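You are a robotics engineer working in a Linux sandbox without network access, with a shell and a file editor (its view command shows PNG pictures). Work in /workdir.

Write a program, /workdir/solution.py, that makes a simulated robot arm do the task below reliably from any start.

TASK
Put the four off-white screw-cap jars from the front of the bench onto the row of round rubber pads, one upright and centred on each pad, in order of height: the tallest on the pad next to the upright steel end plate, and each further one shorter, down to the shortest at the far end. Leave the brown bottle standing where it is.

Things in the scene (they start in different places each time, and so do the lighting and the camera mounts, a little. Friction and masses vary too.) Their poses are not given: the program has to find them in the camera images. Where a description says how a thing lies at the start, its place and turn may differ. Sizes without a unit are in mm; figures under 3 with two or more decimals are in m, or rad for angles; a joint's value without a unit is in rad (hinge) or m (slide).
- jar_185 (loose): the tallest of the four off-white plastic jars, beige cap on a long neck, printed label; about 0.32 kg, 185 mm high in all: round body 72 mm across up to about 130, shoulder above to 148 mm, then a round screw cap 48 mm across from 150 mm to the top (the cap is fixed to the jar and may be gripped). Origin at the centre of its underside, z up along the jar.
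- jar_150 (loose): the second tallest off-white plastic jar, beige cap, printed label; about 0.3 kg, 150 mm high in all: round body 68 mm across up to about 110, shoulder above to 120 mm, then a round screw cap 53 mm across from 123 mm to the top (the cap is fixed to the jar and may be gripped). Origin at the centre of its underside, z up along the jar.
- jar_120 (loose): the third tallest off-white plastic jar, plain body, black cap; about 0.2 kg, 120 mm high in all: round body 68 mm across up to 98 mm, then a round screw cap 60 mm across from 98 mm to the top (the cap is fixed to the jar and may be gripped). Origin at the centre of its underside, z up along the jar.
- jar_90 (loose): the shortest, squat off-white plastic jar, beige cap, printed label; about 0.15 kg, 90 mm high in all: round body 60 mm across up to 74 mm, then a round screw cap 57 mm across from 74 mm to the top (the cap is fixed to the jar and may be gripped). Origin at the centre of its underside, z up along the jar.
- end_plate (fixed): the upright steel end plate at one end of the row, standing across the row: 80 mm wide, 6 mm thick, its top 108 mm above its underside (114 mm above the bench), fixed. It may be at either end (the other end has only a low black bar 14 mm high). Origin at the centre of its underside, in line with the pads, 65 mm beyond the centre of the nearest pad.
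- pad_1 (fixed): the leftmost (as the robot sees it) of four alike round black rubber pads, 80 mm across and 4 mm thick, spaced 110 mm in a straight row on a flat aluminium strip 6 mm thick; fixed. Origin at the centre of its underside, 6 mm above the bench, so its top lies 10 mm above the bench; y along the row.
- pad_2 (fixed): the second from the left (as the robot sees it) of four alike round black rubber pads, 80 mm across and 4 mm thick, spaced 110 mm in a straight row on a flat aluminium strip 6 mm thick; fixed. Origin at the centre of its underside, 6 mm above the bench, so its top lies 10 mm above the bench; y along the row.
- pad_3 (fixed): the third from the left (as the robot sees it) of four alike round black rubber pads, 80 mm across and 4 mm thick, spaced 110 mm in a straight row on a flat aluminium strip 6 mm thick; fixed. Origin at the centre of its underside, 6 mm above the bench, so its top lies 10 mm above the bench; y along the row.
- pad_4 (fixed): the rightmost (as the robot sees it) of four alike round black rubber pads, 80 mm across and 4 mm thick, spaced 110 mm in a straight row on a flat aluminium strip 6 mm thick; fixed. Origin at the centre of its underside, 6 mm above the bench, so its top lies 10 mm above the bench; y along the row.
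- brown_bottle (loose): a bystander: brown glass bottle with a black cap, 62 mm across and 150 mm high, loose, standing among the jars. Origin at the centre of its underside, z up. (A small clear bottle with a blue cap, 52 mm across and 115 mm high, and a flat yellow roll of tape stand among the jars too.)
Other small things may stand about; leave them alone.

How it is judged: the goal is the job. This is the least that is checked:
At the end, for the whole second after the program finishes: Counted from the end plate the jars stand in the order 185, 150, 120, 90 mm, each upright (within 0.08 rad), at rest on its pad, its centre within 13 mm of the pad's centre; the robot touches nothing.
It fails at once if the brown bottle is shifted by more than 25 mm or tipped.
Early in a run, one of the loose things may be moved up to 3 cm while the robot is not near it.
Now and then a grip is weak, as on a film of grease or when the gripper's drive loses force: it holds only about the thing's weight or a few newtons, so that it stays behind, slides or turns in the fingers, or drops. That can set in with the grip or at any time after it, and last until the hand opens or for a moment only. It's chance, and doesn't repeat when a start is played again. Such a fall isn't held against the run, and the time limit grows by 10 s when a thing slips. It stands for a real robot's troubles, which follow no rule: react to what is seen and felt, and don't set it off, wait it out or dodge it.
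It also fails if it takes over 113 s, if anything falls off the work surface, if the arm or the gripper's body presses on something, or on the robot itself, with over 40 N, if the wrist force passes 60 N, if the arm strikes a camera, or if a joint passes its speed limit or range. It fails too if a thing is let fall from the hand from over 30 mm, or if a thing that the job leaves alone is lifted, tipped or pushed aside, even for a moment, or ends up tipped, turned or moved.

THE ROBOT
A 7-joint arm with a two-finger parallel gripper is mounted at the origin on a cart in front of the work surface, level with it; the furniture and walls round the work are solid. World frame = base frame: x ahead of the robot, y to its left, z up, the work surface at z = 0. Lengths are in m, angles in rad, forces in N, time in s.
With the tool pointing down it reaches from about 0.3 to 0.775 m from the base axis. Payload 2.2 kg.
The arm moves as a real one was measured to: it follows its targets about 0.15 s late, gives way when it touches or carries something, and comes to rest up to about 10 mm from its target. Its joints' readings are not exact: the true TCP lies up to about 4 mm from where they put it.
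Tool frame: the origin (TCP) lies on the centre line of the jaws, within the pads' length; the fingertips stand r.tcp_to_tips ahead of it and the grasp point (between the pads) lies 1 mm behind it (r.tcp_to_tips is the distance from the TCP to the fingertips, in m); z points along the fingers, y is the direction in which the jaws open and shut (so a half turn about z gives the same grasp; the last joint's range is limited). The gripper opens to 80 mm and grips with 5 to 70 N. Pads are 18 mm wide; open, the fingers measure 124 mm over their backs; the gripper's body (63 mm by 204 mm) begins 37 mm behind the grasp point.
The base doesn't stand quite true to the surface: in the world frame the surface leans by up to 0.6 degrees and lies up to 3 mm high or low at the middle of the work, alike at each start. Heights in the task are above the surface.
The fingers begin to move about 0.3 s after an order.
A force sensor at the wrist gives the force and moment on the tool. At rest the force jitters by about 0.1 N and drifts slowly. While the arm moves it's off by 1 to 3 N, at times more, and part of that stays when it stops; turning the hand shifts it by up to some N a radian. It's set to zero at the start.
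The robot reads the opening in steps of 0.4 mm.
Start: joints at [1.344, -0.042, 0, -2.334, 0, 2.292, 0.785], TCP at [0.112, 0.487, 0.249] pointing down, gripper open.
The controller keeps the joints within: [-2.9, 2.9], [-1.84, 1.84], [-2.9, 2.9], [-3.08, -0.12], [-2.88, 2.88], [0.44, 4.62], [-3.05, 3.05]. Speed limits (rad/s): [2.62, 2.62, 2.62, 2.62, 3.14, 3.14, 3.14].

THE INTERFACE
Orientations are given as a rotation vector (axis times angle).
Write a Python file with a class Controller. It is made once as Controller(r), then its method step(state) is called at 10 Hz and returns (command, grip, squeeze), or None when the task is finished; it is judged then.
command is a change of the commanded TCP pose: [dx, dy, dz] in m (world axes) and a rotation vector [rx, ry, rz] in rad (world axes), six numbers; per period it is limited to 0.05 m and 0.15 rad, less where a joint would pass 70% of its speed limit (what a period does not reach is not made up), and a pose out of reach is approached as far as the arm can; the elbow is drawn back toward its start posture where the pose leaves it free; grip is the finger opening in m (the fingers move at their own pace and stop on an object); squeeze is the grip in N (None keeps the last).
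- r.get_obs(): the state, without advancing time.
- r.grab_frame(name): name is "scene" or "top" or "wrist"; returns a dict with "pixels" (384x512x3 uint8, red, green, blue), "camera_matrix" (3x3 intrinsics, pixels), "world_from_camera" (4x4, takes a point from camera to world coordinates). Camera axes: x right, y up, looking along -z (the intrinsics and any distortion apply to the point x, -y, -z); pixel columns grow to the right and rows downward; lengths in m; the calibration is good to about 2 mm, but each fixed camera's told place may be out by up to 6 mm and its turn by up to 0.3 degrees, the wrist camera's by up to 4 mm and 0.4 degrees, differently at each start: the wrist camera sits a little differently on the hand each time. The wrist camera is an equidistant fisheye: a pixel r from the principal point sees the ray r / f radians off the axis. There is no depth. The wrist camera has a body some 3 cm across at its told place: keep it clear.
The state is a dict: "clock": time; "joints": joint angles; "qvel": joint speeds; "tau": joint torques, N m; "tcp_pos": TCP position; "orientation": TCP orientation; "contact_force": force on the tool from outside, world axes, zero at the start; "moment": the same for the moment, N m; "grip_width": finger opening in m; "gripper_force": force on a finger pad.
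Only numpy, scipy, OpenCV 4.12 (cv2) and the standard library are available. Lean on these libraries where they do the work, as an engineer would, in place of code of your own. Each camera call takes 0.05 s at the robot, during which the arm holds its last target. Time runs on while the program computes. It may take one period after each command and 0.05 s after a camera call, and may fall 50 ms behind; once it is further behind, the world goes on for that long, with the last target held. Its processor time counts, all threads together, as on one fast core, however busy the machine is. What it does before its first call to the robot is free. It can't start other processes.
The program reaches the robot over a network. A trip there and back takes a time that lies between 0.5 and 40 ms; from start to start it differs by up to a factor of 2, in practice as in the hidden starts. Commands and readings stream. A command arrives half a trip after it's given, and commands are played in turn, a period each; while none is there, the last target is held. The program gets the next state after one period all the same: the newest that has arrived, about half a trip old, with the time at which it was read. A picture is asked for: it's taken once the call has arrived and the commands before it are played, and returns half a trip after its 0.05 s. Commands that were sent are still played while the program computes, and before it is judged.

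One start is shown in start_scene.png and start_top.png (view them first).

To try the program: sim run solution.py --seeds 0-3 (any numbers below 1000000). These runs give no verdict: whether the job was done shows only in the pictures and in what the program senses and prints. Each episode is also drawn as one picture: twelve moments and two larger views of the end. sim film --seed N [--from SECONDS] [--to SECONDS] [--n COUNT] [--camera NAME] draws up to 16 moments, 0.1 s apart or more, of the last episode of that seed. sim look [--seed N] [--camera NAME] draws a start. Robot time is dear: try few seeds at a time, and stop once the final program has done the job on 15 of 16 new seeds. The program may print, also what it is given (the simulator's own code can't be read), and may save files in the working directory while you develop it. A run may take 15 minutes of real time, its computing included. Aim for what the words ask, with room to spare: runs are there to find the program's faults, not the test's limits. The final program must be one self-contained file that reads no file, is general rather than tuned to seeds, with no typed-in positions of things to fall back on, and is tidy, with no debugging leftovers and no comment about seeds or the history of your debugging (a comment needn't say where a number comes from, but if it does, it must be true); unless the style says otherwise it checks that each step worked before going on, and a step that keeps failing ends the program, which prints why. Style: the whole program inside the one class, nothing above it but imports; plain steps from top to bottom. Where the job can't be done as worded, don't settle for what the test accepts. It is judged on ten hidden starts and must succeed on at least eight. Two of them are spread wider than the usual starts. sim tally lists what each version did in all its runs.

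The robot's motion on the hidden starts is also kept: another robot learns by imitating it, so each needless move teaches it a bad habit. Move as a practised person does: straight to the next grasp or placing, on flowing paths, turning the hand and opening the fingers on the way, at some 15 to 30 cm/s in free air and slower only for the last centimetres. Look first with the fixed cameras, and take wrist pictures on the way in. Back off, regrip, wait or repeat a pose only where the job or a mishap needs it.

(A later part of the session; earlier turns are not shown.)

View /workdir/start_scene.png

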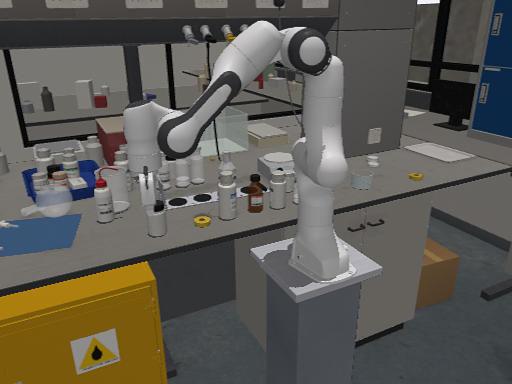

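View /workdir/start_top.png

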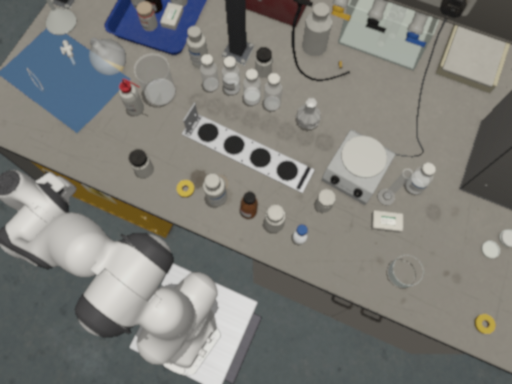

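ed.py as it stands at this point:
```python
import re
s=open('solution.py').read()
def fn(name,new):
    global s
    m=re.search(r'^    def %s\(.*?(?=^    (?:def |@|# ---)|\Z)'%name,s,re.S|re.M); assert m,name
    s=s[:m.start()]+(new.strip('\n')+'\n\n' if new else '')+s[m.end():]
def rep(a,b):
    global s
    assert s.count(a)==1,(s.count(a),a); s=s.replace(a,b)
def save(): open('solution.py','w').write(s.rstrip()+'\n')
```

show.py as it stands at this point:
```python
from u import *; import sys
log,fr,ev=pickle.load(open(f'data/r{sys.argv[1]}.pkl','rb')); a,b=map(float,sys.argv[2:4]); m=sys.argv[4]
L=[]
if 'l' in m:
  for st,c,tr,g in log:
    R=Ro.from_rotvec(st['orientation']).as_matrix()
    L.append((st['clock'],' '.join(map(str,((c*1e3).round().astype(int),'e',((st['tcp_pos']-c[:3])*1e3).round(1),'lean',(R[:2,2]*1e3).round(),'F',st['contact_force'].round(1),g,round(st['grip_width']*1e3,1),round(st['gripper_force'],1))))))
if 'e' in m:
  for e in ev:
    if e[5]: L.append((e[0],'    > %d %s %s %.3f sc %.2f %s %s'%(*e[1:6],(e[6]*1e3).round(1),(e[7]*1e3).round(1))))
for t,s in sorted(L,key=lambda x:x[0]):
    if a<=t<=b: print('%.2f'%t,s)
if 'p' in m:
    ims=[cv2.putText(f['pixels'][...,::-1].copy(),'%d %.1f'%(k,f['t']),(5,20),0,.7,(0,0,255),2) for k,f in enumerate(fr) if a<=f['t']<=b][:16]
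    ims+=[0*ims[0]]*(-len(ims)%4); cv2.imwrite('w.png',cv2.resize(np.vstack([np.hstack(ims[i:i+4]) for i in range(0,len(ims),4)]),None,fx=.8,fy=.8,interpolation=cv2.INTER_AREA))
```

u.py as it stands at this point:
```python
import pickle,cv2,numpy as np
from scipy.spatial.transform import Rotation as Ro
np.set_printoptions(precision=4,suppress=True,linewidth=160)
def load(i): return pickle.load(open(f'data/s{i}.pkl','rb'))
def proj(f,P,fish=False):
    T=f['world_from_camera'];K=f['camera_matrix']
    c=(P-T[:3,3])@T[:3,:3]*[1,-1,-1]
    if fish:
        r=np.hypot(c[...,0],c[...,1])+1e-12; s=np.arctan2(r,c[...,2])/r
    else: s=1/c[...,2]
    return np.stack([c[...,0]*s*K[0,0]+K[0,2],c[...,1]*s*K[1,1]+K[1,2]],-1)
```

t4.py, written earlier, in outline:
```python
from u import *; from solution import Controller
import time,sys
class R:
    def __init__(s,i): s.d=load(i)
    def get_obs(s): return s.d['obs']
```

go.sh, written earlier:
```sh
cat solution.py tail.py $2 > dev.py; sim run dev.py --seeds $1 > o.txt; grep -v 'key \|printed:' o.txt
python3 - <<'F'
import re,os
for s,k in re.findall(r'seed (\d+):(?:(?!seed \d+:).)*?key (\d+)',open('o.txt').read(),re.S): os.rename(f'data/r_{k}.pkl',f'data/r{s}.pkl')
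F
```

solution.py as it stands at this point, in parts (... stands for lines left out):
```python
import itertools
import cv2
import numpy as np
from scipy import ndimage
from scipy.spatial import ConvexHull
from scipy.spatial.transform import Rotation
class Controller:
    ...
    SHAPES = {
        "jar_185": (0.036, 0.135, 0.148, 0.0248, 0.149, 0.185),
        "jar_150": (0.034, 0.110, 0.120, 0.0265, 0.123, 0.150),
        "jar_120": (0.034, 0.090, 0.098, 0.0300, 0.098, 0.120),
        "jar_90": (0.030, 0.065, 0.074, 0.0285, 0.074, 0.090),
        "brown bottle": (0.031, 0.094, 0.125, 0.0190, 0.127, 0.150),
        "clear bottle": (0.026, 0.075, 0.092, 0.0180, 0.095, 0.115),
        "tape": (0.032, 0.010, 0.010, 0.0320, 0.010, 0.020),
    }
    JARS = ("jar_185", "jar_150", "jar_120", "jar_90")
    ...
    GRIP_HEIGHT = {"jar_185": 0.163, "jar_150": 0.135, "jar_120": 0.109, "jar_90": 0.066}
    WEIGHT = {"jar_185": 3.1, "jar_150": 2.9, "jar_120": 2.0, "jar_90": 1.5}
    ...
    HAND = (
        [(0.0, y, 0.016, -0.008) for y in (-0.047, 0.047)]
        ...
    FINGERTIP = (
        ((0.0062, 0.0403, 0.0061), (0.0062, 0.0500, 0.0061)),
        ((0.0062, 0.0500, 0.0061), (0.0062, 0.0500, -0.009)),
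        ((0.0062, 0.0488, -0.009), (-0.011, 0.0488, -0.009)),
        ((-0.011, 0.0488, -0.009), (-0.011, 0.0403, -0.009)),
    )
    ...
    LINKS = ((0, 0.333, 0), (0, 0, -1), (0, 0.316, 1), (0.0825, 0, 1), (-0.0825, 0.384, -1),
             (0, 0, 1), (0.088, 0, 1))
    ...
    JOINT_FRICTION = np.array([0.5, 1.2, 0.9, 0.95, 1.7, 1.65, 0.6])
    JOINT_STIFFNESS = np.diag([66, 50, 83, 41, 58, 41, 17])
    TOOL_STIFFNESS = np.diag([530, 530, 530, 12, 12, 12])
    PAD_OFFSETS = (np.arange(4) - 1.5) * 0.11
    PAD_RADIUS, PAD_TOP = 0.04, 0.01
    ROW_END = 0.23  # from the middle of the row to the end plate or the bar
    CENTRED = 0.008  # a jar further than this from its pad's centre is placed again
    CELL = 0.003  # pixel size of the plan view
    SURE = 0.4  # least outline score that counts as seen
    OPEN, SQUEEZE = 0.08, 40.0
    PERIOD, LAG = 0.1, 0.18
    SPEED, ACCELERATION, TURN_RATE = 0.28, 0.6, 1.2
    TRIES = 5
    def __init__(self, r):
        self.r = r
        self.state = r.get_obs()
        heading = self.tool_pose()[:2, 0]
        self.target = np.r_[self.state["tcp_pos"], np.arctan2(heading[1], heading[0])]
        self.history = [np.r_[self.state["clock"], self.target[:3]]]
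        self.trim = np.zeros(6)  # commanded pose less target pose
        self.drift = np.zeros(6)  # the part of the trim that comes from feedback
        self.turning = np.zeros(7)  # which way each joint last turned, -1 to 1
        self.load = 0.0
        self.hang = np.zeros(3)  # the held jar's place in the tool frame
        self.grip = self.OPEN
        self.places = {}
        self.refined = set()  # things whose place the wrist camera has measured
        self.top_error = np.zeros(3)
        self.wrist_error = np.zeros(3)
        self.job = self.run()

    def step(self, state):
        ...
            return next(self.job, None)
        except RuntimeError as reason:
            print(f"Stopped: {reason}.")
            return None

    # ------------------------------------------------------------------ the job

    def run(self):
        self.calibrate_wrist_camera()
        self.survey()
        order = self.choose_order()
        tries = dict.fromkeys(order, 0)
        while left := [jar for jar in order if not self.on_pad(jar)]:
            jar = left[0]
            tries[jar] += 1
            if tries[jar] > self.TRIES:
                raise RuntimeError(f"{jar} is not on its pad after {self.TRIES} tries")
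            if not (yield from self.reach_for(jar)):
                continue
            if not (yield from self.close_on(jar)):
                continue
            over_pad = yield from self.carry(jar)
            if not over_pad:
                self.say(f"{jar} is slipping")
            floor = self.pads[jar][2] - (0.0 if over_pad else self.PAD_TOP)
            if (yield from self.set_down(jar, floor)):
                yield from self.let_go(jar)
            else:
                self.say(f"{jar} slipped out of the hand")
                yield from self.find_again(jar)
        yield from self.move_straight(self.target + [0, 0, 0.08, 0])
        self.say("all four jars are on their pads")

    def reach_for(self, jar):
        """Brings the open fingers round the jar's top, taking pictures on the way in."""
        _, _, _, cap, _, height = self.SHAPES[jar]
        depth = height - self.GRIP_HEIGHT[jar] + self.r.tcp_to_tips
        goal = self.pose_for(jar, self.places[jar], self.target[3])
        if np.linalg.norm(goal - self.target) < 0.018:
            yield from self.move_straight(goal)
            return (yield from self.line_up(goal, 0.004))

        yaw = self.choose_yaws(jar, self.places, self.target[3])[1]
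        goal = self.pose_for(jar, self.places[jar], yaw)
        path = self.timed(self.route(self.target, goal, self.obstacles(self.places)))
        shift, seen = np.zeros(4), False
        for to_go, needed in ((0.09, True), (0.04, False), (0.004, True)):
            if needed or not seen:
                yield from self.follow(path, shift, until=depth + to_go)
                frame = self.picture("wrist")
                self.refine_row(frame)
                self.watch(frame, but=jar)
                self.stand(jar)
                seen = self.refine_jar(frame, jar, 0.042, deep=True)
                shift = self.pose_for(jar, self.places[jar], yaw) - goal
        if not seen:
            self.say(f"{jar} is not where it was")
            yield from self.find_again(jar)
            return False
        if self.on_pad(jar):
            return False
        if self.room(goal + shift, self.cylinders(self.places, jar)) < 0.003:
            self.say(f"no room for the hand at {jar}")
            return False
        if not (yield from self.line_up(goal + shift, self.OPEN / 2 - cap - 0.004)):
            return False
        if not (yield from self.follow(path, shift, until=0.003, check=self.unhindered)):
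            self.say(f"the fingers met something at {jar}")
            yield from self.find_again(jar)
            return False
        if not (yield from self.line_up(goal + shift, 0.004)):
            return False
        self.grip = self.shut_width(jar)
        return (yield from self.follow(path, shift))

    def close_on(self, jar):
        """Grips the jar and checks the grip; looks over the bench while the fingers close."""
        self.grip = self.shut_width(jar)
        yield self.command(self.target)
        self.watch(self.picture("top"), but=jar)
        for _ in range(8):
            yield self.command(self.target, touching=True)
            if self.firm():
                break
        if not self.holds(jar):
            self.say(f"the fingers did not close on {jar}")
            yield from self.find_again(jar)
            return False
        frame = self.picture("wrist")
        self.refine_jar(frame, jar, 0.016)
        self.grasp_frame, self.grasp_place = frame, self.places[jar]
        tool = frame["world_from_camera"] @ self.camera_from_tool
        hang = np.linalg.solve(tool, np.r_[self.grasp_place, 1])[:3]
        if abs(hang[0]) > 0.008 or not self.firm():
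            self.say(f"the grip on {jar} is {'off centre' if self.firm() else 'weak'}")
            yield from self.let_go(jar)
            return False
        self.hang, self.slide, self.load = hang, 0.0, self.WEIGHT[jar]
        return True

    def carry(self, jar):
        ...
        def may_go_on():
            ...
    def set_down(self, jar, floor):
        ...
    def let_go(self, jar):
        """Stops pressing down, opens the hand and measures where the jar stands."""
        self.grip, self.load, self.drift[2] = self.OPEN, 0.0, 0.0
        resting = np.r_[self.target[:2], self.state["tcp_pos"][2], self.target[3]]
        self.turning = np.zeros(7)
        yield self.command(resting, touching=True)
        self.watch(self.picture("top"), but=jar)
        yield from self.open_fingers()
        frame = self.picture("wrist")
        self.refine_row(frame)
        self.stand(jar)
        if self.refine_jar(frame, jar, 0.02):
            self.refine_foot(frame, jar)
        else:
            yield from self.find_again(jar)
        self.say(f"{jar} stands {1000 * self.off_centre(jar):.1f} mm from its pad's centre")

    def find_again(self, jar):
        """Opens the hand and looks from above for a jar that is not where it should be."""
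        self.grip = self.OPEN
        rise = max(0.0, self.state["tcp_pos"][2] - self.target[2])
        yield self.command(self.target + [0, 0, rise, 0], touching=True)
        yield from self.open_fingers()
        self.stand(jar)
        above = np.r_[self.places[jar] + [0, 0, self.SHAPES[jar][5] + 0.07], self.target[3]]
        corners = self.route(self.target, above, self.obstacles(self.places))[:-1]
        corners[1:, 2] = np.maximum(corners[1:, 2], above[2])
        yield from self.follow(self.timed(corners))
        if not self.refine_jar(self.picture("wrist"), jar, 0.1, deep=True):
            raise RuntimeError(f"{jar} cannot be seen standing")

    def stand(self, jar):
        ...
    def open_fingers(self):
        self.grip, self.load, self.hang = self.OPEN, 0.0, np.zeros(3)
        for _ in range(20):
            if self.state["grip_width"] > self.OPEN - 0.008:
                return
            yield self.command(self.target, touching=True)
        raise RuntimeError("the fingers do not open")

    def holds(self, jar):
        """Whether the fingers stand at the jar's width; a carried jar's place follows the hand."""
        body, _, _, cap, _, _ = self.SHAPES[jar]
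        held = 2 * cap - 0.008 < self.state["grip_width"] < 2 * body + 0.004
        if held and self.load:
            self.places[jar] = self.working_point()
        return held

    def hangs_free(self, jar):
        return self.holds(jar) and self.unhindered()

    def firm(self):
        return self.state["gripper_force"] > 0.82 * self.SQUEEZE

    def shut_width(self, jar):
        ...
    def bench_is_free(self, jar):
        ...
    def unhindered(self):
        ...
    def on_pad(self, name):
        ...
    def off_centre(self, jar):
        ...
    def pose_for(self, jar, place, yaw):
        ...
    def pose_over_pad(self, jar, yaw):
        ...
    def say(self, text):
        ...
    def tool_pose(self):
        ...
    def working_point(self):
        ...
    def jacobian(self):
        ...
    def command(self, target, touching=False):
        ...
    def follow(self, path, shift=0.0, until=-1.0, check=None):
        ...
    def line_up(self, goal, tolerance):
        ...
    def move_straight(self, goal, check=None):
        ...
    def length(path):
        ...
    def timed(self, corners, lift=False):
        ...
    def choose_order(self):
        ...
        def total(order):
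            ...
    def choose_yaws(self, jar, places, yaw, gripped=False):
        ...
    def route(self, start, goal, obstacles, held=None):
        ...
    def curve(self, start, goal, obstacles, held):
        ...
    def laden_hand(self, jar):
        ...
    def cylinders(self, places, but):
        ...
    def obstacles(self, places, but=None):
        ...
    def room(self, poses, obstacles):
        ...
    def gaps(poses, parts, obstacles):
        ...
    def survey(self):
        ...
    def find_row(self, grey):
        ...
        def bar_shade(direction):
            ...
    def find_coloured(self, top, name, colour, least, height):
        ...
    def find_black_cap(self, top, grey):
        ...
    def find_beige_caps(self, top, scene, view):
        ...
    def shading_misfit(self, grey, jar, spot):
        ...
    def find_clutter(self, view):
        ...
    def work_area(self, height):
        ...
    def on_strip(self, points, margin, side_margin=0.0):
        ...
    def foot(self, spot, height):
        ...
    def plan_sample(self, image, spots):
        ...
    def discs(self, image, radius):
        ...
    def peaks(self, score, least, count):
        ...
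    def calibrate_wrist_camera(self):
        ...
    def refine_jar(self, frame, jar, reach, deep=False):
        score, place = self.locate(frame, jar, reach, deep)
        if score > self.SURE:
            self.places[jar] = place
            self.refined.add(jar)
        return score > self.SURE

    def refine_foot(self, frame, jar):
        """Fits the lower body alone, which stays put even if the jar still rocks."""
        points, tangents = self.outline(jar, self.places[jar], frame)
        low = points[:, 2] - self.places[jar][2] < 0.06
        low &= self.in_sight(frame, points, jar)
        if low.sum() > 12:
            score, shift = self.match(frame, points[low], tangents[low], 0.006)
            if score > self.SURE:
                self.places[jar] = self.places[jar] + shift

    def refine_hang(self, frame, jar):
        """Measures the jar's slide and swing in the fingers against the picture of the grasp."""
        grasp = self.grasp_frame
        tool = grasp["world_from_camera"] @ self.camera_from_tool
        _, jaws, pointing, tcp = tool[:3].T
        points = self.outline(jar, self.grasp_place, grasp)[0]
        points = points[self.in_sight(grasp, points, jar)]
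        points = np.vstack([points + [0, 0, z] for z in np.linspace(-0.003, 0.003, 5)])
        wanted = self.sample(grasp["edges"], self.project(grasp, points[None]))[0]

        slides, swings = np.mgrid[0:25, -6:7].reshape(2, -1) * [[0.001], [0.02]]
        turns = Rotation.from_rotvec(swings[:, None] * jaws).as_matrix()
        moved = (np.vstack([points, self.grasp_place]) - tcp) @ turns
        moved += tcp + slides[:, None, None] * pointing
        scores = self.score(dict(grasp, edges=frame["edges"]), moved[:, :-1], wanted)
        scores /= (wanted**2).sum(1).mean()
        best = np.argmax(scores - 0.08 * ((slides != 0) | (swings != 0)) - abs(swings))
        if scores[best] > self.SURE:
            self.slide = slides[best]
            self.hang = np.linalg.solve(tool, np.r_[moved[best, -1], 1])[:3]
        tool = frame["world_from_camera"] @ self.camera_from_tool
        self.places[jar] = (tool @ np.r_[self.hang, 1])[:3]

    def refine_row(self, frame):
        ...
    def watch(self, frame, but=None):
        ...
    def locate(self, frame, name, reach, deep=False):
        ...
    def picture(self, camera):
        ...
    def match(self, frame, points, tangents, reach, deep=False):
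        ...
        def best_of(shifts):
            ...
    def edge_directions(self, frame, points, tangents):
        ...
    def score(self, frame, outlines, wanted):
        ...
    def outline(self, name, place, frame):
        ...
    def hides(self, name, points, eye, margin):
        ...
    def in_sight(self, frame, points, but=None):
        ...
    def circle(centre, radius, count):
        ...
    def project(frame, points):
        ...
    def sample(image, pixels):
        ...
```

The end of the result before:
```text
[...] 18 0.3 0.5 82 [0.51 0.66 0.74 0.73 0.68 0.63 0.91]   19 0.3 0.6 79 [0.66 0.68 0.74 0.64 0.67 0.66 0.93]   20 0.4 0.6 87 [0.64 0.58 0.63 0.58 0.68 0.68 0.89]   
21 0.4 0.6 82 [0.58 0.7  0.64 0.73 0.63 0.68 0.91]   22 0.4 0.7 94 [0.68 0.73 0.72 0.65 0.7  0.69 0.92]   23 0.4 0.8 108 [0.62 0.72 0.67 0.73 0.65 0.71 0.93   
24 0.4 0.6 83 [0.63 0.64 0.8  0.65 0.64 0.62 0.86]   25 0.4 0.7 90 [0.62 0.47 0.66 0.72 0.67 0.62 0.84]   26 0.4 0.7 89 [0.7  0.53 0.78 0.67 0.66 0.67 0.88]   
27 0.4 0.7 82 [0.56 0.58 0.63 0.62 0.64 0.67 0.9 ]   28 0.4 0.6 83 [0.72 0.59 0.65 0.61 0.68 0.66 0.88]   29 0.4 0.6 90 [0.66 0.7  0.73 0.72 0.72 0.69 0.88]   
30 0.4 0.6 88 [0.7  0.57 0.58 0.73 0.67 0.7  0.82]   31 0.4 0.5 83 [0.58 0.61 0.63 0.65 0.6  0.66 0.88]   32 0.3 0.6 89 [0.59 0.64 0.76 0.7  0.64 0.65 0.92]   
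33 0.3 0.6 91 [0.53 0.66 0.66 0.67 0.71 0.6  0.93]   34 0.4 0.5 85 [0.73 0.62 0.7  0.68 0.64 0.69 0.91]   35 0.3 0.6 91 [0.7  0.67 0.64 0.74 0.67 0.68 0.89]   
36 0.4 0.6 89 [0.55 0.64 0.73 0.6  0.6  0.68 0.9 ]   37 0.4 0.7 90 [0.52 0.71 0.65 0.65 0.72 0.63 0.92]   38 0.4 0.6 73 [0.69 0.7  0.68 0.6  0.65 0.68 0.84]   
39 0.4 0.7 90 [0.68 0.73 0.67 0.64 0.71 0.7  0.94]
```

```bash
cd /workdir; python3 - <<'E'
from ed import *
rep('''        self.stand(jar)
        if self.refine_jar(frame, jar, 0.02):
            self.refine_foot(frame, jar)
        else:
''','''        if not self.refine_released(frame, jar):
''')
fn('refine_foot','''
    def refine_released(self, frame, jar):
        """Measures a jar just let go; False if it is not seen standing.

        Its top may still rock and its foot may be taken for the pad's rim, so the result is
        the median of the place where it was left, the fit of the whole and that of the foot.
        """
        self.stand(jar)
        left = self.places[jar]
        if not self.refine_jar(frame, jar, 0.02):
            return False
        whole = self.places[jar]
        points, tangents = self.outline(jar, whole, frame)
        low = (points[:, 2] < whole[2] + 0.06) & self.in_sight(frame, points, jar)
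        if low.sum() > 12:
            foot = whole + self.match(frame, points[low], tangents[low], 0.006)[1]
            self.places[jar] = np.median([left, whole, foot], axis=0)
        return True
''')
save()
import pickle
for s_ in range(28):
    log=pickle.load(open(f'data/r{s_}.pkl','rb'))[0];n=0
    for st,c,tr,g in log:
        if g<.07 and st['gripper_force']>37:n+=1
        else:
            if n and g<.07: print(s_,'dip after',n,'steps')
            n=0
E
for s in 14 17 19-21 25-26; do sh go.sh $s | grep -v 'drawn\|run$'; done
cat > inj.py <<'E'
Logged=Controller
class Controller(Logged):
    n=0;k=0;left=0
    def step(s,st):
        o=super().step(st)
        if o is None: return o
        s.n=s.n+1 if s.load else 0
        if s.n==1: s.k+=1
        if s.k in(1,3,5) and s.n==(11,0,15,0,19)[s.k-1]: s.left=4; s.w=st['grip_width']; s.say('INJECT')
        if s.left: s.left-=1; return o[0],s.w+.003,o[2]
        return o
E
sh go.sh 28-30 inj.py
```

```text
1 dip after 2 steps
2 dip after 2 steps
4 dip after 1 steps
6 dip after 1 steps
8 dip after 2 steps
9 dip after 1 steps
11 dip after 1 steps
seed 14: ran (34.95 s, 0.89 s of it while the program computed)
  peaks (forces smoothed over 0.04 s; joint_speed as a share of its limit): {'wrist_N': 9.7, 'joint_speed': 0.39}
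      2.6 s:   (w clear bottle 12)
      7.7 s:   (T jar_90 16)
      8.2 s: jar_120 stands 4.0 mm from its pad's centre
     15.5 s: jar_185 stands 2.5 mm from its pad's centre
     23.2 s: jar_150 stands 3.4 mm from its pad's centre
     26.3 s:   (w tape 11)
     32.7 s: jar_90 stands 2.5 mm from its pad's centre
     33.6 s: all four jars are on their pads
seed 17: ran (32.4 s, 0.89 s of it while the program computed)
  peaks (forces smoothed over 0.04 s; joint_speed as a share of its limit): {'wrist_N': 6.63, 'joint_speed': 0.37}
      2.4 s:   (w brown bottle 12)
      3.1 s:   (w jar_90 12)
      7.9 s: jar_120 stands 3.1 mm from its pad's centre
     14.8 s: jar_185 stands 1.1 mm from its pad's centre
     23.7 s: jar_150 stands 1.9 mm from its pad's centre
     30.2 s: jar_90 stands 2.5 mm from its pad's centre
     31.1 s: all four jars are on their pads
seed 19: ran (34.44 s, 0.79 s of it while the program computed)
  peaks (forces smoothed over 0.04 s; joint_speed as a share of its limit): {'wrist_N': 6.75, 'joint_speed': 0.37}
      8.0 s:   (T jar_120 28)
      8.5 s: jar_90 stands 1.7 mm from its pad's centre
     16.6 s: jar_185 stands 1.8 mm from its pad's centre
     23.8 s: jar_120 stands 2.0 mm from its pad's centre
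     32.2 s: jar_150 stands 2.0 mm from its pad's centre
     33.1 s: all four jars are on their pads
seed 20: ran (36.12 s, 0.89 s of it while the program computed)
  peaks (forces smoothed over 0.04 s; joint_speed as a share of its limit): {'wrist_N': 6.39, 'joint_speed': 0.54}
      8.5 s: jar_90 stands 1.2 mm from its pad's centre
     16.2 s:   (T jar_150 21)
     16.7 s: jar_185 stands 1.6 mm from its pad's centre
     23.9 s: jar_150 stands 3.7 mm from its pad's centre
     33.9 s: jar_120 stands 1.1 mm from its pad's centre
     34.8 s: all four jars are on their pads
seed 21: ran (38.39 s, 0.98 s of it while the program computed)
  peaks (forces smoothed over 0.04 s; joint_speed as a share of its limit): {'wrist_N': 5.43, 'joint_speed': 0.35}
      5.9 s: jar_185 is slipping
      6.6 s: jar_185 stands 477.0 mm from its pad's centre
     11.6 s:   (T jar_90 22)
     12.2 s: jar_185 stands 2.3 mm from its pad's centre
     19.7 s: jar_150 stands 1.2 mm from its pad's centre
     26.5 s: jar_90 stands 1.8 mm from its pad's centre
     36.2 s: jar_120 stands 1.6 mm from its pad's centre
     37.1 s: all four jars are on their pads
seed 25: ran (33.37 s, 0.86 s of it while the program computed)
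  peaks (forces smoothed over 0.04 s; joint_speed as a share of its limit): {'wrist_N': 6.78, 'joint_speed': 0.37}
      3.2 s:   (w clear bottle 14)
      7.7 s:   (T jar_90 26)
      8.2 s: jar_120 stands 1.9 mm from its pad's centre
      9.1 s:   (w clear bottle 11)
     14.6 s: jar_150 stands 6.0 mm from its pad's centre
     21.5 s: jar_185 stands 2.0 mm from its pad's centre
     31.2 s: jar_90 stands 1.2 mm from its pad's centre
     32.0 s: all four jars are on their pads
seed 26: ran (33.57 s, 0.9 s of it while the program computed)
  peaks (forces smoothed over 0.04 s; joint_speed as a share of its limit): {'wrist_N': 6.51, 'joint_speed': 0.35}
      3.6 s:   (T jar_150 27)
      7.9 s: jar_185 stands 3.0 mm from its pad's centre
     14.9 s: jar_150 stands 7.0 mm from its pad's centre
     22.1 s: jar_90 stands 4.3 mm from its pad's centre
     31.4 s: jar_120 stands 1.3 mm from its pad's centre
     32.2 s: all four jars are on their pads
seed 28: ran (13.44 s, 1.05 s of it while the program computed)
  peaks (forces smoothed over 0.04 s; joint_speed as a share of its limit): {'wrist_N': 3.55, 'joint_speed': 0.37}
      5.1 s:   (T jar_150 12)
      6.6 s: INJECT
      7.5 s: jar_90 is slipping
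      7.5 s: jar_90 slipped out of the hand
     11.2 s: jar_90 is not where it was
    Stopped: jar_90 cannot be seen standing.
seed 29: ran (43.91 s, 1.18 s of it while the program computed)
  peaks (forces smoothed over 0.04 s; joint_speed as a share of its limit): {'wrist_N': 7.98, 'joint_speed': 0.36}
      4.5 s:   (T jar_150 30)
      6.1 s: INJECT
      7.1 s: jar_90 is slipping
      7.1 s: jar_90 slipped out of the hand
     14.1 s: jar_90 stands 1.6 mm from its pad's centre
     18.9 s: INJECT
     19.8 s: jar_120 is slipping
     19.8 s: jar_120 slipped out of the hand
     26.7 s: jar_120 stands 3.6 mm from its pad's centre
     32.4 s: INJECT
     34.1 s: jar_185 stands 2.3 mm from its pad's centre
     41.7 s: jar_150 stands 2.2 mm from its pad's centre
     42.6 s: all four jars are on their pads
seed 30: ran (11.1 s, 0.99 s of it while the program computed)
  peaks (forces smoothed over 0.04 s; joint_speed as a share of its limit): {'wrist_N': 6.45, 'joint_speed': 0.31}
      7.0 s: INJECT
      7.9 s: jar_90 is slipping
      7.9 s: jar_90 slipped out of the hand
    Stopped: jar_90 cannot be seen standing.
seed 28 drawn, picture: /workdir/pics/film_83_28.png
seed 29 drawn, picture: /workdir/pics/film_83_29.png
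seed 30 drawn, picture: /workdir/pics/film_83_30.png
3 run
```

```bash
cd /workdir; python3 - <<'E'
import cv2,numpy as np
cv2.imwrite('r.png',np.vstack([cv2.imread(f'pics/film_83_{s}.png')[675:] for s in(28,30)]))
E
python3 show.py 28 6.5 13 le | grep -v ' T ' | cut -c1-130 | awk 'NR<14 || />/' ; python3 show.py 30 7 13 e; python3 show.py 26 13 15 le | grep -v ' T ' | cut -c1-130
```

View /workdir/r.png

```text
6.54 [ 609  -43  113 1744] e [-60.9 -22.7   5.7] lean [4. 6.] F [-1.   0.9 -1.1] 0.037000000000000005 57.8 40.0
6.64 [ 631  -26  113 1744] e [-66.8 -31.7   9.4] lean [8. 7.] F [ 1.  -1.4 -1. ] 0.037000000000000005 57.8 40.0
6.74 [ 649   -6  113 1744] e [-65.6 -42.5   9.6] lean [9. 6.] F [ 0.4 -1.6 -1.1] 0.037000000000000005 57.8 40.0
6.84 [ 664   18  113 1744] e [-57.8 -52.8   7.2] lean [9. 6.] F [ 2.9 -2.  -2.6] 0.037000000000000005 57.8 40.0
6.94 [ 674   43  113 1744] e [-46.2 -61.2   3.4] lean [6. 8.] F [-0.  -0.1 -1.9] 0.037000000000000005 57.8 40.0
7.04 [ 681   69  113 1744] e [-33.5 -67.2   0.2] lean [ 3. 12.] F [ 0.4 -0.2 -0.6] 0.037000000000000005 59.7 0.0
7.14 [ 685   97  113 1744] e [-21.4 -70.3   0.1] lean [ 1. 14.] F [ 0.9  0.1 -0.1] 0.037000000000000005 60.9 0.0
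7.24 [ 686  124  113 1744] e [-11.9 -70.6   1.5] lean [-1. 16.] F [1.1 0.5 1.1] 0.037000000000000005 60.9 0.0
7.34 [ 685  151  113 1744] e [ -5.  -69.2   2.9] lean [-3. 16.] F [-0.4  2.3  0.8] 0.037000000000000005 60.9 0.0
7.44 [ 684  174  113 1744] e [ -0.9 -63.8   3.4] lean [-5. 14.] F [ 1.3  0.9 -0.5] 0.037000000000000005 57.5 0.0
7.54 [ 684  174  116 1744] e [ -0.8 -36.1   0. ] lean [-6. 13.] F [-0.6  0.1  0.3] 0.08 48.4 0.0
7.64 [ 684  174  116 1744] e [ -2.2 -10.   -0.7] lean [-7. 11.] F [-0.5  0.6  0.6] 0.08 39.3 0.0
7.74 [ 684  174  116 1744] e [-3.4  7.9 -0.8] lean [-5.  6.] F [-0.1  2.3  0.5] 0.08 37.4 0.0
9.54     > 8 w jar_90 0.100 sc 0.85 [662.9 149.   -3.3] [-19.9  40.  -15.1]
10.43     > 9 w row 0.000 sc 1.00 [  2.3 -11.5   1.9] [0.5 0.8 0. ]
10.43     > 9 w jar_120 0.008 sc 0.75 [547.3 133.4   0. ] [-4.  -3.1  0. ]
10.43     > 9 w jar_90 0.042 sc 0.67 [670.3 155.3  -3.9] [  7.3   6.3 -15.8]
11.21     > 10 w row 0.000 sc 1.00 [  1.8 -11.    1.9] [-0.5  0.5  0. ]
11.21     > 10 w jar_90 0.042 sc 0.31 [689.1 156.5  11.9] [18.8  1.2  0. ]
11.99     > 11 w jar_90 0.100 sc 0.38 [690.7 235.8  11.9] [20.4 80.5  0. ]
9.66     > 8 w jar_90 0.100 sc 0.33 [570.3  69.8  10. ] [ 4.9 23.6  0. ]
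13.09 [ 616  104  183 2144] e [-32.1 -58.    0.5] lean [10. 15.] F [ 0.8 -0.9 -3.3] 0.033 51.8 40.0
13.19 [ 619  120  183 2144] e [-18.8 -50.3  -3.2] lean [ 4. 19.] F [ 2.1  1.2 -3.7] 0.033 51.8 40.0
13.29 [ 620  133  183 2144] e [ -9.8 -39.8  -4.2] lean [-1. 22.] F [ 1.4  2.  -5.4] 0.033 51.8 40.0
13.39 [ 620  144  181 2144] e [ -4.6 -31.1  -1.7] lean [-4. 21.] F [ 1.   0.5 -4. ] 0.033 51.8 40.0
13.49 [ 618  154  176 2144] e [  0.1 -25.5   5.1] lean [-5. 18.] F [ 0.3  1.9 -2.9] 0.033 51.8 40.0
13.49     > 16 w hang 0.000 sc 1.00 [ -1.9  -0.3 134.8] [0. 0. 0.]
13.49     > 16 w row 0.000 sc 1.00 [ 7.9 -3.8  1.1] [-2.   1.5  0. ]
13.68 [ 618  157  169 2144] e [  1.2 -10.   13.8] lean [-5. 12.] F [-0.8  0.8 -3.6] 0.033 51.8 40.0
13.78 [ 618  158  163 2144] e [ 0.4 -7.3 18.3] lean [-8.  9.] F [-0.3 -0.4 -3.7] 0.033 51.8 40.0
13.88 [ 618  158  157 2144] e [-0.5 -3.9 18.9] lean [-9.  5.] F [ 0.5  0.1 -3.3] 0.033 51.8 40.0
13.97 [ 618  159  152 2144] e [-0.8 -0.4 15.5] lean [-9.  3.] F [ 0.2  1.4 -3.9] 0.033 51.8 40.0
14.07 [ 618  159  150 2144] e [-0.9  1.2  8.9] lean [-8.  2.] F [-0.9  0.3 -4. ] 0.033 51.8 40.0
14.18 [ 618  159  148 2144] e [-0.7  1.3  3.6] lean [-7.  2.] F [ 0.1  0.7 -4.3] 0.033 51.8 40.0
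14.28 [ 618  159  148 2144] e [-0.5  1.4  0. ] lean [-4.  3.] F [-2.9 -1.5  8.3] 0.08 51.8 40.1
14.38 [ 618  159  148 2144] e [-0.1  1.4  0. ] lean [-2.  4.] F [-1.1 -0.2 -1. ] 0.08 51.8 40.0
14.56 [ 618  159  148 2144] e [0.2 0.4 0. ] lean [-1.  3.] F [ 0.7  1.2 -1.2] 0.08 51.8 40.0
14.66 [ 618  159  148 2144] e [0.2 0.2 0. ] lean [-1.  3.] F [-0.3  0.1 -0.1] 0.08 54.1 0.0
14.76 [ 618  159  148 2144] e [ 0.4 -0.4  0. ] lean [-1.  3.] F [0.2 0.2 0.3] 0.08 62.7 0.0
14.86 [ 618  159  151 2144] e [ 0.5 -0.9 -3. ] lean [-1.  3.] F [ 0.2 -0.4 -0.3] 0.08 72.6 0.0
14.86     > 18 w row 0.000 sc 1.00 [ 7.  -4.6  4.3] [-0.9 -0.8  3.2]
14.86     > 18 w jar_150 0.020 sc 0.65 [613.1 163.5  14.3] [-3.7  5.7  0. ]
```

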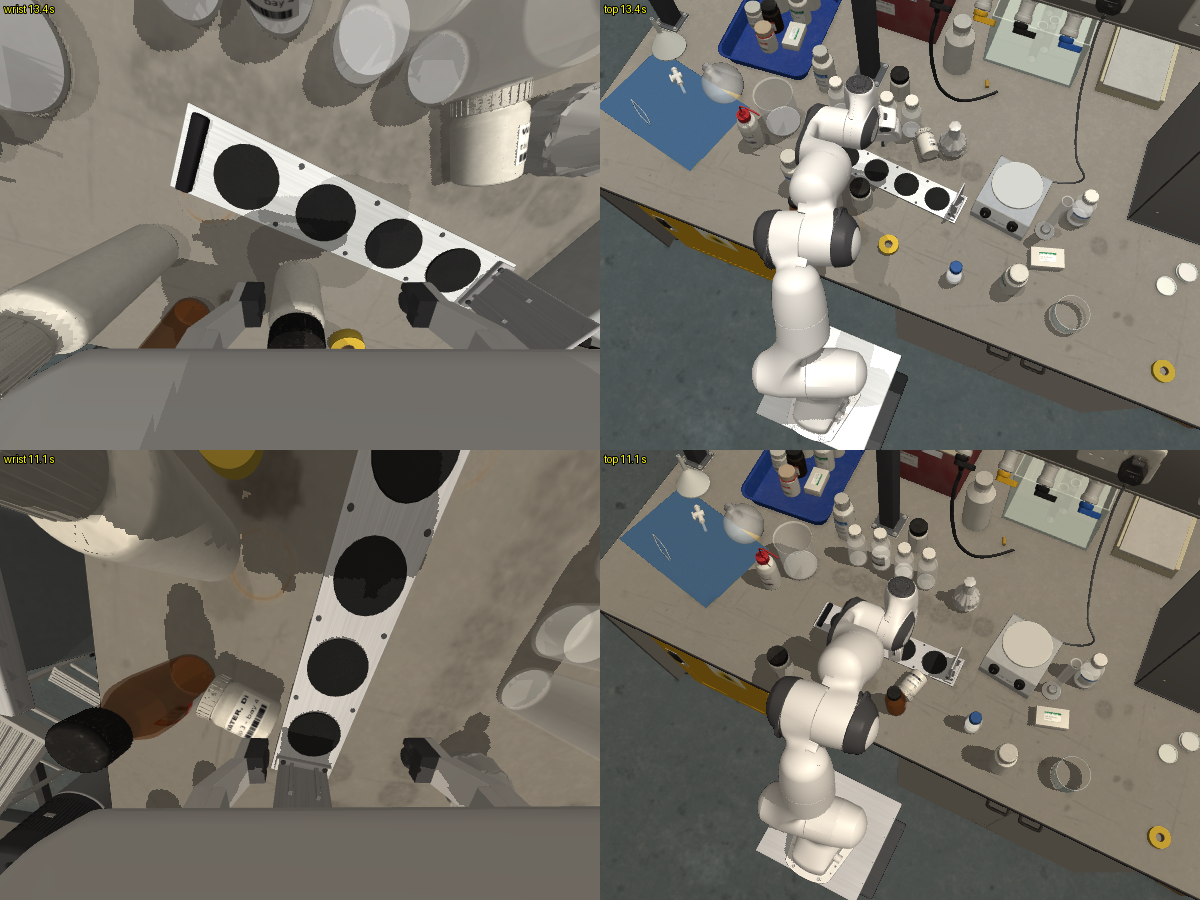

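```bash
cd /workdir; python3 - <<'E'
from u import *; from solution import Controller; from t4 import R
rows=[]
for s in(26,25):
    c=Controller(R(s));c.calibrate_wrist_camera();c.survey();log,fr,ev=pickle.load(open(f'data/r{s}.pkl','rb'));ims=[]
    g=[e for e in ev if e[1]==14 and e[4]==.016][0];uv=c.project(fr[14],c.outline('jar_150',g[6],fr[14])[0])
    for k in(14,16,18):
        f=fr[k];o=np.array([175,110]);im=cv2.resize(f['pixels'][o[1]:o[1]+256,o[0]:o[0]+256,::-1],None,fx=2,fy=2,interpolation=cv2.INTER_CUBIC)
        for q in (uv-o+.5)*2: cv2.circle(im,tuple(q.astype(int)),1,(0,0,255),-1)
        for e in ev:
            if e[1]==k and e[3]=='row':
                for p in c.pads.values():
                    for r,col in((.04,(0,255,0)),(.034,(255,255,0))):
                        for q in (c.project(f,c.circle(p+e[6],r,48)[0])-o+.5)*2: cv2.circle(im,tuple(q.astype(int)),1,col,-1)
        ims.append(im)
    rows.append(np.hstack(ims))
cv2.imwrite('w.png',np.vstack(rows))
E
```

View /workdir/w.png

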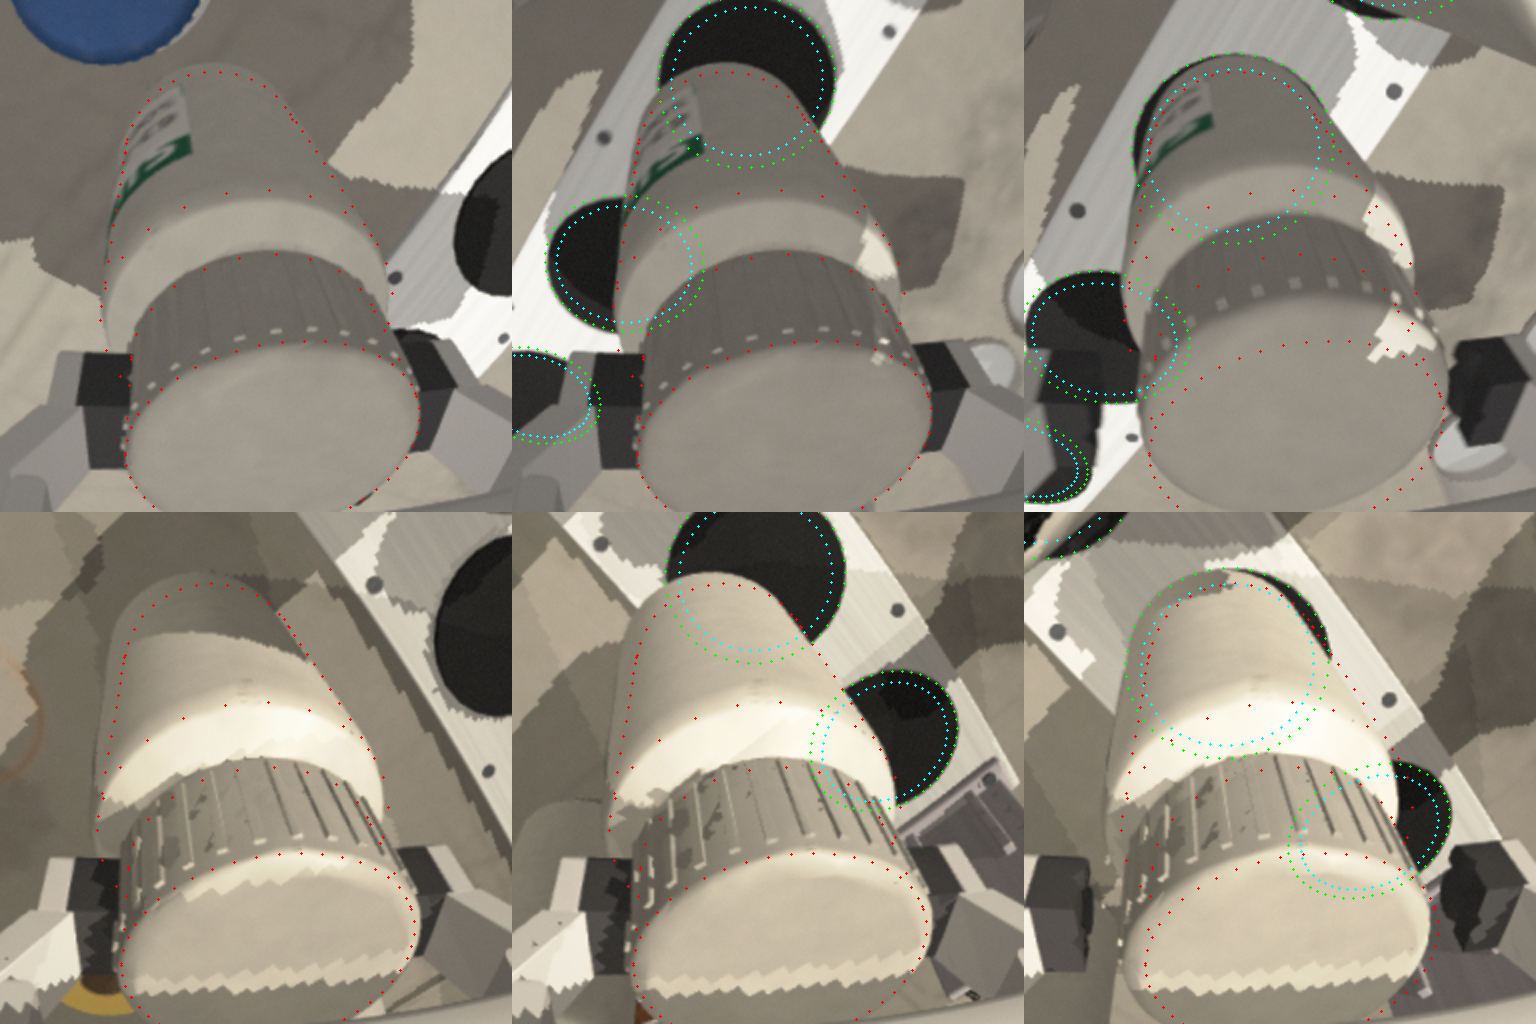

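```bash
cd /workdir; python3 - <<'E'
from ed import *
a=s.index("        whole = self.places[jar]\n");b=s.index("    def refine_hang")
rep(s[a:b],'''        whole = self.places[jar]
        self.places[jar] = np.median([left, whole, self.fit_base(frame, jar, whole)], axis=0)
        return True

    def fit_base(self, frame, jar, place):
        """The place of a jar that may lean a little, from the outline of its lower body."""
        points, tangents = self.outline(jar, place, frame)
        low = (points[:, 2] < place[2] + 0.06) & self.in_sight(frame, points, jar)
        if low.sum() < 12:
            return place
        score, shift = self.match(frame, points[low], tangents[low], 0.006)
        return place + shift if score > self.SURE else place

''')
rep("its foot may be taken","its base may be taken");rep("that of the foot.","that of the base.")
rep('''            self.hang = np.linalg.solve(tool, np.r_[moved[best, -1], 1])[:3]
''','''            # If the jar has not moved, the mean of both pictures dims the background's edges.
            edges = frame["edges"] if slides[best] or swings[best] else (
                (frame["edges"] + grasp["edges"]) / 2)
            base = self.fit_base(dict(grasp, edges=edges), jar, moved[best, -1])
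            self.hang = np.linalg.solve(tool, np.r_[base, 1])[:3]
''')
fn('holds','''
    def holds(self, jar):
        """Whether the fingers press at the jar's width; a carried jar's place follows the hand."""
        body, _, _, cap, _, _ = self.SHAPES[jar]
        width, force = self.state["grip_width"], self.state["gripper_force"]
        held = force > 0.5 and 2 * cap - 0.008 < width < 2 * body + 0.004
        if held and self.load:
            self.places[jar] = self.working_point()
        return held
''')
rep('''        if not self.refine_jar(self.picture("wrist"), jar, 0.1, deep=True):
            raise RuntimeError(f"{jar} cannot be seen standing")''','''        frame = self.picture("wrist")
        for pad in self.pads.values():  # from straight above, a pad's rim could pass for a jar
            rim = self.project(frame, self.circle(pad, self.PAD_RADIUS, 48)[0])
            cv2.polylines(frame["edges"], [np.int32(rim.round())], True, (0, 0), 9)
        if not self.refine_jar(frame, jar, 0.1, deep=True):
            raise RuntimeError(f"{jar} is not seen standing; it may have fallen over")''')
fn('run','''
    def run(self):
        self.calibrate_wrist_camera()
        self.survey()
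        order = self.choose_order()
        tries = dict.fromkeys(order, 0)
        while left := [jar for jar in order if not self.on_pad(jar)]:
            jar = left[0]
            tries[jar] += 1
            if tries[jar] > self.TRIES:
                raise RuntimeError(f"{jar} is not on its pad after {self.TRIES} tries")
            yield from self.move_jar(jar)
            if all(map(self.on_pad, order)):
                yield from self.move_straight(self.target + [0, 0, 0.08, 0])
                frame = self.picture("wrist")
                self.refine_row(frame)
                self.watch(frame)
                self.watch(self.picture("top"))
        self.say("all four jars are on their pads")

    def move_jar(self, jar):
        """One try at putting the jar on its pad; it always ends with the hand open."""
        if not (yield from self.reach_for(jar)):
            return
        if not (yield from self.close_on(jar)):
            return
        floor = self.pads[jar][2]
        if not (yield from self.carry(jar)):
            self.say(f"{jar} is slipping")
            floor -= self.PAD_TOP
        if (yield from self.set_down(jar, floor)):
            yield from self.let_go(jar)
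        else:
            self.say(f"{jar} slipped out of the hand")
            yield from self.find_again(jar)
''')
rep("TRIES = 5","TRIES = 6")
rep('''        self.places = {}
''','''        self.slide = 0.0  # how far it has slid down in the fingers
        self.places = {}
''')
save()
E
cat > rest.py <<'E'
Logged=Controller
class Controller(Logged):
    def let_go(s,j):
        s.lastj=j; yield from super().let_go(j)
    def run(s):
        yield from super().run(); P=[]
        for i in range(7):
            f=s.picture('wrist'); P.append(s.locate(f,s.lastj,.008)[1][:2]); yield s.command(s.target)
        print('rest',s.lastj,(np.round((P-P[-1])*1e3,1)).tolist())
E
sh go.sh 25-33 rest.py | grep -v drawn
```

```text
seed 25: ran (35.08 s, 0.89 s of it while the program computed)
  peaks (forces smoothed over 0.04 s; joint_speed as a share of its limit): {'wrist_N': 7.04, 'joint_speed': 0.36}
      3.2 s:   (w clear bottle 14)
      7.6 s:   (T jar_90 26)
      8.1 s: jar_120 stands 1.6 mm from its pad's centre
      9.0 s:   (w clear bottle 11)
     14.6 s: jar_150 stands 1.5 mm from its pad's centre
     21.4 s: jar_185 stands 1.3 mm from its pad's centre
     32.8 s: jar_90 stands 0.6 mm from its pad's centre
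    Traceback (most recent call last):
      File "/workdir/dev.py", line 998, in step
        try: o=super().step(st)
               ~~~~~~~~~~~~^^^^
      File "/workdir/dev.py", line 86, in step
        return next(self.job, None)
      File "/workdir/dev.py", line 1018, in run
        yield from super().run(); P=[]
        ^^^^^^^^^^^^^^^^^^^^^^^^
      File "/workdir/dev.py", line 108, in run
        self.watch(frame)
        ~~~~~~~~~~^^^^^^^
    TypeError: Controller.watch() missing 1 required positional argument: 'but'
    
seed 26: ran (35.88 s, 0.92 s of it while the program computed)
  peaks (forces smoothed over 0.04 s; joint_speed as a share of its limit): {'wrist_N': 5.89, 'joint_speed': 0.35}
      3.6 s:   (T jar_150 27)
      4.3 s: jar_185 is slipping
      5.0 s: jar_185 stands 243.8 mm from its pad's centre
      9.7 s: jar_185 stands 4.5 mm from its pad's centre
     16.9 s: jar_150 stands 3.5 mm from its pad's centre
     24.2 s: jar_90 stands 2.2 mm from its pad's centre
     33.6 s: jar_120 stands 1.4 mm from its pad's centre
    Traceback (most recent call last):
      File "/workdir/dev.py", line 998, in step
        try: o=super().step(st)
               ~~~~~~~~~~~~^^^^
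      File "/workdir/dev.py", line 86, in step
        return next(self.job, None)
      File "/workdir/dev.py", line 1018, in run
        yield from super().run(); P=[]
        ^^^^^^^^^^^^^^^^^^^^^^^^
      File "/workdir/dev.py", line 108, in run
        self.watch(frame)
        ~~~~~~~~~~^^^^^^^
    TypeError: Controller.watch() missing 1 required positional argument: 'but'
    
seed 27: ran (33.64 s, 0.84 s of it while the program computed)
  peaks (forces smoothed over 0.04 s; joint_speed as a share of its limit): {'wrist_N': 5.36, 'joint_speed': 0.44}
      8.1 s: jar_150 stands 4.0 mm from its pad's centre
     15.3 s: jar_185 stands 1.1 mm from its pad's centre
     24.4 s: jar_90 stands 2.1 mm from its pad's centre
     31.4 s: jar_120 stands 1.8 mm from its pad's centre
    Traceback (most recent call last):
      File "/workdir/dev.py", line 998, in step
        try: o=super().step(st)
               ~~~~~~~~~~~~^^^^
      File "/workdir/dev.py", line 86, in step
        return next(self.job, None)
      File "/workdir/dev.py", line 1018, in run
        yield from super().run(); P=[]
        ^^^^^^^^^^^^^^^^^^^^^^^^
      File "/workdir/dev.py", line 108, in run
        self.watch(frame)
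        ~~~~~~~~~~^^^^^^^
    TypeError: Controller.watch() missing 1 required positional argument: 'but'
    
seed 28: ran (34.48 s, 0.8 s of it while the program computed)
  peaks (forces smoothed over 0.04 s; joint_speed as a share of its limit): {'wrist_N': 6.2, 'joint_speed': 0.41}
      5.0 s:   (T jar_150 12)
      9.5 s: jar_90 stands 0.9 mm from its pad's centre
     15.8 s: jar_120 stands 1.2 mm from its pad's centre
     23.7 s: jar_185 stands 4.1 mm from its pad's centre
     32.2 s: jar_150 stands 1.6 mm from its pad's centre
    Traceback (most recent call last):
      File "/workdir/dev.py", line 998, in step
        try: o=super().step(st)
               ~~~~~~~~~~~~^^^^
      File "/workdir/dev.py", line 86, in step
        return next(self.job, None)
      File "/workdir/dev.py", line 1018, in run
        yield from super().run(); P=[]
        ^^^^^^^^^^^^^^^^^^^^^^^^
      File "/workdir/dev.py", line 108, in run
        self.watch(frame)
        ~~~~~~~~~~^^^^^^^
    TypeError: Controller.watch() missing 1 required positional argument: 'but'
    
seed 29: ran (37.74 s, 0.81 s of it while the program computed)
  peaks (forces smoothed over 0.04 s; joint_speed as a share of its limit): {'wrist_N': 4.16, 'joint_speed': 0.36}
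      4.4 s:   (T jar_150 30)
      5.0 s: jar_90 is slipping
      5.5 s: jar_90 stands 210.4 mm from its pad's centre
      6.6 s: jar_90 is slipping
      7.2 s: jar_90 stands 210.2 mm from its pad's centre
     11.5 s: jar_90 stands 1.9 mm from its pad's centre
     18.6 s: jar_120 stands 3.0 mm from its pad's centre
     22.5 s: jar_185 is slipping
     23.2 s: jar_185 stands 192.8 mm from its pad's centre
     27.9 s: jar_185 stands 1.0 mm from its pad's centre
     35.5 s: jar_150 stands 2.0 mm from its pad's centre
    Traceback (most recent call last):
      File "/workdir/dev.py", line 998, in step
        try: o=super().step(st)
               ~~~~~~~~~~~~^^^^
      File "/workdir/dev.py", line 86, in step
        return next(self.job, None)
      File "/workdir/dev.py", line 1018, in run
        yield from super().run(); P=[]
        ^^^^^^^^^^^^^^^^^^^^^^^^
      File "/workdir/dev.py", line 108, in run
        self.watch(frame)
        ~~~~~~~~~~^^^^^^^
    TypeError: Controller.watch() missing 1 required positional argument: 'but'
    
seed 30: ran (36.03 s, 0.87 s of it while the program computed)
  peaks (forces smoothed over 0.04 s; joint_speed as a share of its limit): {'wrist_N': 7.91, 'joint_speed': 0.31}
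      9.8 s: jar_90 stands 1.4 mm from its pad's centre
     17.4 s: jar_185 stands 1.8 mm from its pad's centre
     26.1 s: jar_150 stands 1.7 mm from its pad's centre
     33.8 s: jar_120 stands 2.6 mm from its pad's centre
    Traceback (most recent call last):
      File "/workdir/dev.py", line 998, in step
        try: o=super().step(st)
               ~~~~~~~~~~~~^^^^
      File "/workdir/dev.py", line 86, in step
        return next(self.job, None)
      File "/workdir/dev.py", line 1018, in run
        yield from super().run(); P=[]
        ^^^^^^^^^^^^^^^^^^^^^^^^
      File "/workdir/dev.py", line 108, in run
        self.watch(frame)
        ~~~~~~~~~~^^^^^^^
    TypeError: Controller.watch() missing 1 required positional argument: 'but'
    
seed 31: ran (34.07 s, 0.79 s of it while the program computed)
  peaks (forces smoothed over 0.04 s; joint_speed as a share of its limit): {'wrist_N': 7.32, 'joint_speed': 0.45}
      4.3 s:   (T jar_120 14)
      8.5 s: jar_90 stands 1.4 mm from its pad's centre
     15.0 s: jar_120 stands 2.1 mm from its pad's centre
     23.3 s: jar_185 stands 2.6 mm from its pad's centre
     31.8 s: jar_150 stands 2.4 mm from its pad's centre
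    Traceback (most recent call last):
      File "/workdir/dev.py", line 998, in step
        try: o=super().step(st)
               ~~~~~~~~~~~~^^^^
      File "/workdir/dev.py", line 86, in step
        return next(self.job, None)
      File "/workdir/dev.py", line 1018, in run
        yield from super().run(); P=[]
        ^^^^^^^^^^^^^^^^^^^^^^^^
      File "/workdir/dev.py", line 108, in run
        self.watch(frame)
        ~~~~~~~~~~^^^^^^^
    TypeError: Controller.watch() missing 1 required positional argument: 'but'
    
seed 32: ran (36.45 s, 0.88 s of it while the program computed)
  peaks (forces smoothed over 0.04 s; joint_speed as a share of its limit): {'wrist_N': 9.31, 'joint_speed': 0.4}
      3.7 s:   (T jar_185 29)
      9.1 s: jar_90 stands 4.0 mm from its pad's centre
     17.4 s: jar_120 stands 3.1 mm from its pad's centre
     27.4 s: jar_150 stands 1.1 mm from its pad's centre
     34.2 s: jar_185 stands 1.2 mm from its pad's centre
    Traceback (most recent call last):
      File "/workdir/dev.py", line 998, in step
        try: o=super().step(st)
               ~~~~~~~~~~~~^^^^
      File "/workdir/dev.py", line 86, in step
        return next(self.job, None)
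      File "/workdir/dev.py", line 1018, in run
        yield from super().run(); P=[]
        ^^^^^^^^^^^^^^^^^^^^^^^^
      File "/workdir/dev.py", line 108, in run
        self.watch(frame)
        ~~~~~~~~~~^^^^^^^
    TypeError: Controller.watch() missing 1 required positional argument: 'but'
    
seed 33: ran (35.51 s, 0.96 s of it while the program computed)
  peaks (forces smoothed over 0.04 s; joint_speed as a share of its limit): {'wrist_N': 5.74, 'joint_speed': 0.55}
      4.0 s:   (T jar_185 17)
      7.9 s: jar_150 stands 1.5 mm from its pad's centre
     14.4 s: jar_120 stands 2.5 mm from its pad's centre
     23.2 s: jar_185 stands 4.4 mm from its pad's centre
     33.2 s: jar_90 stands 1.0 mm from its pad's centre
    Traceback (most recent call last):
      File "/workdir/dev.py", line 998, in step
        try: o=super().step(st)
               ~~~~~~~~~~~~^^^^
      File "/workdir/dev.py", line 86, in step
        return next(self.job, None)
      File "/workdir/dev.py", line 1018, in run
        yield from super().run(); P=[]
        ^^^^^^^^^^^^^^^^^^^^^^^^
      File "/workdir/dev.py", line 108, in run
        self.watch(frame)
        ~~~~~~~~~~^^^^^^^
    TypeError: Controller.watch() missing 1 required positional argument: 'but'
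    
9 run
```

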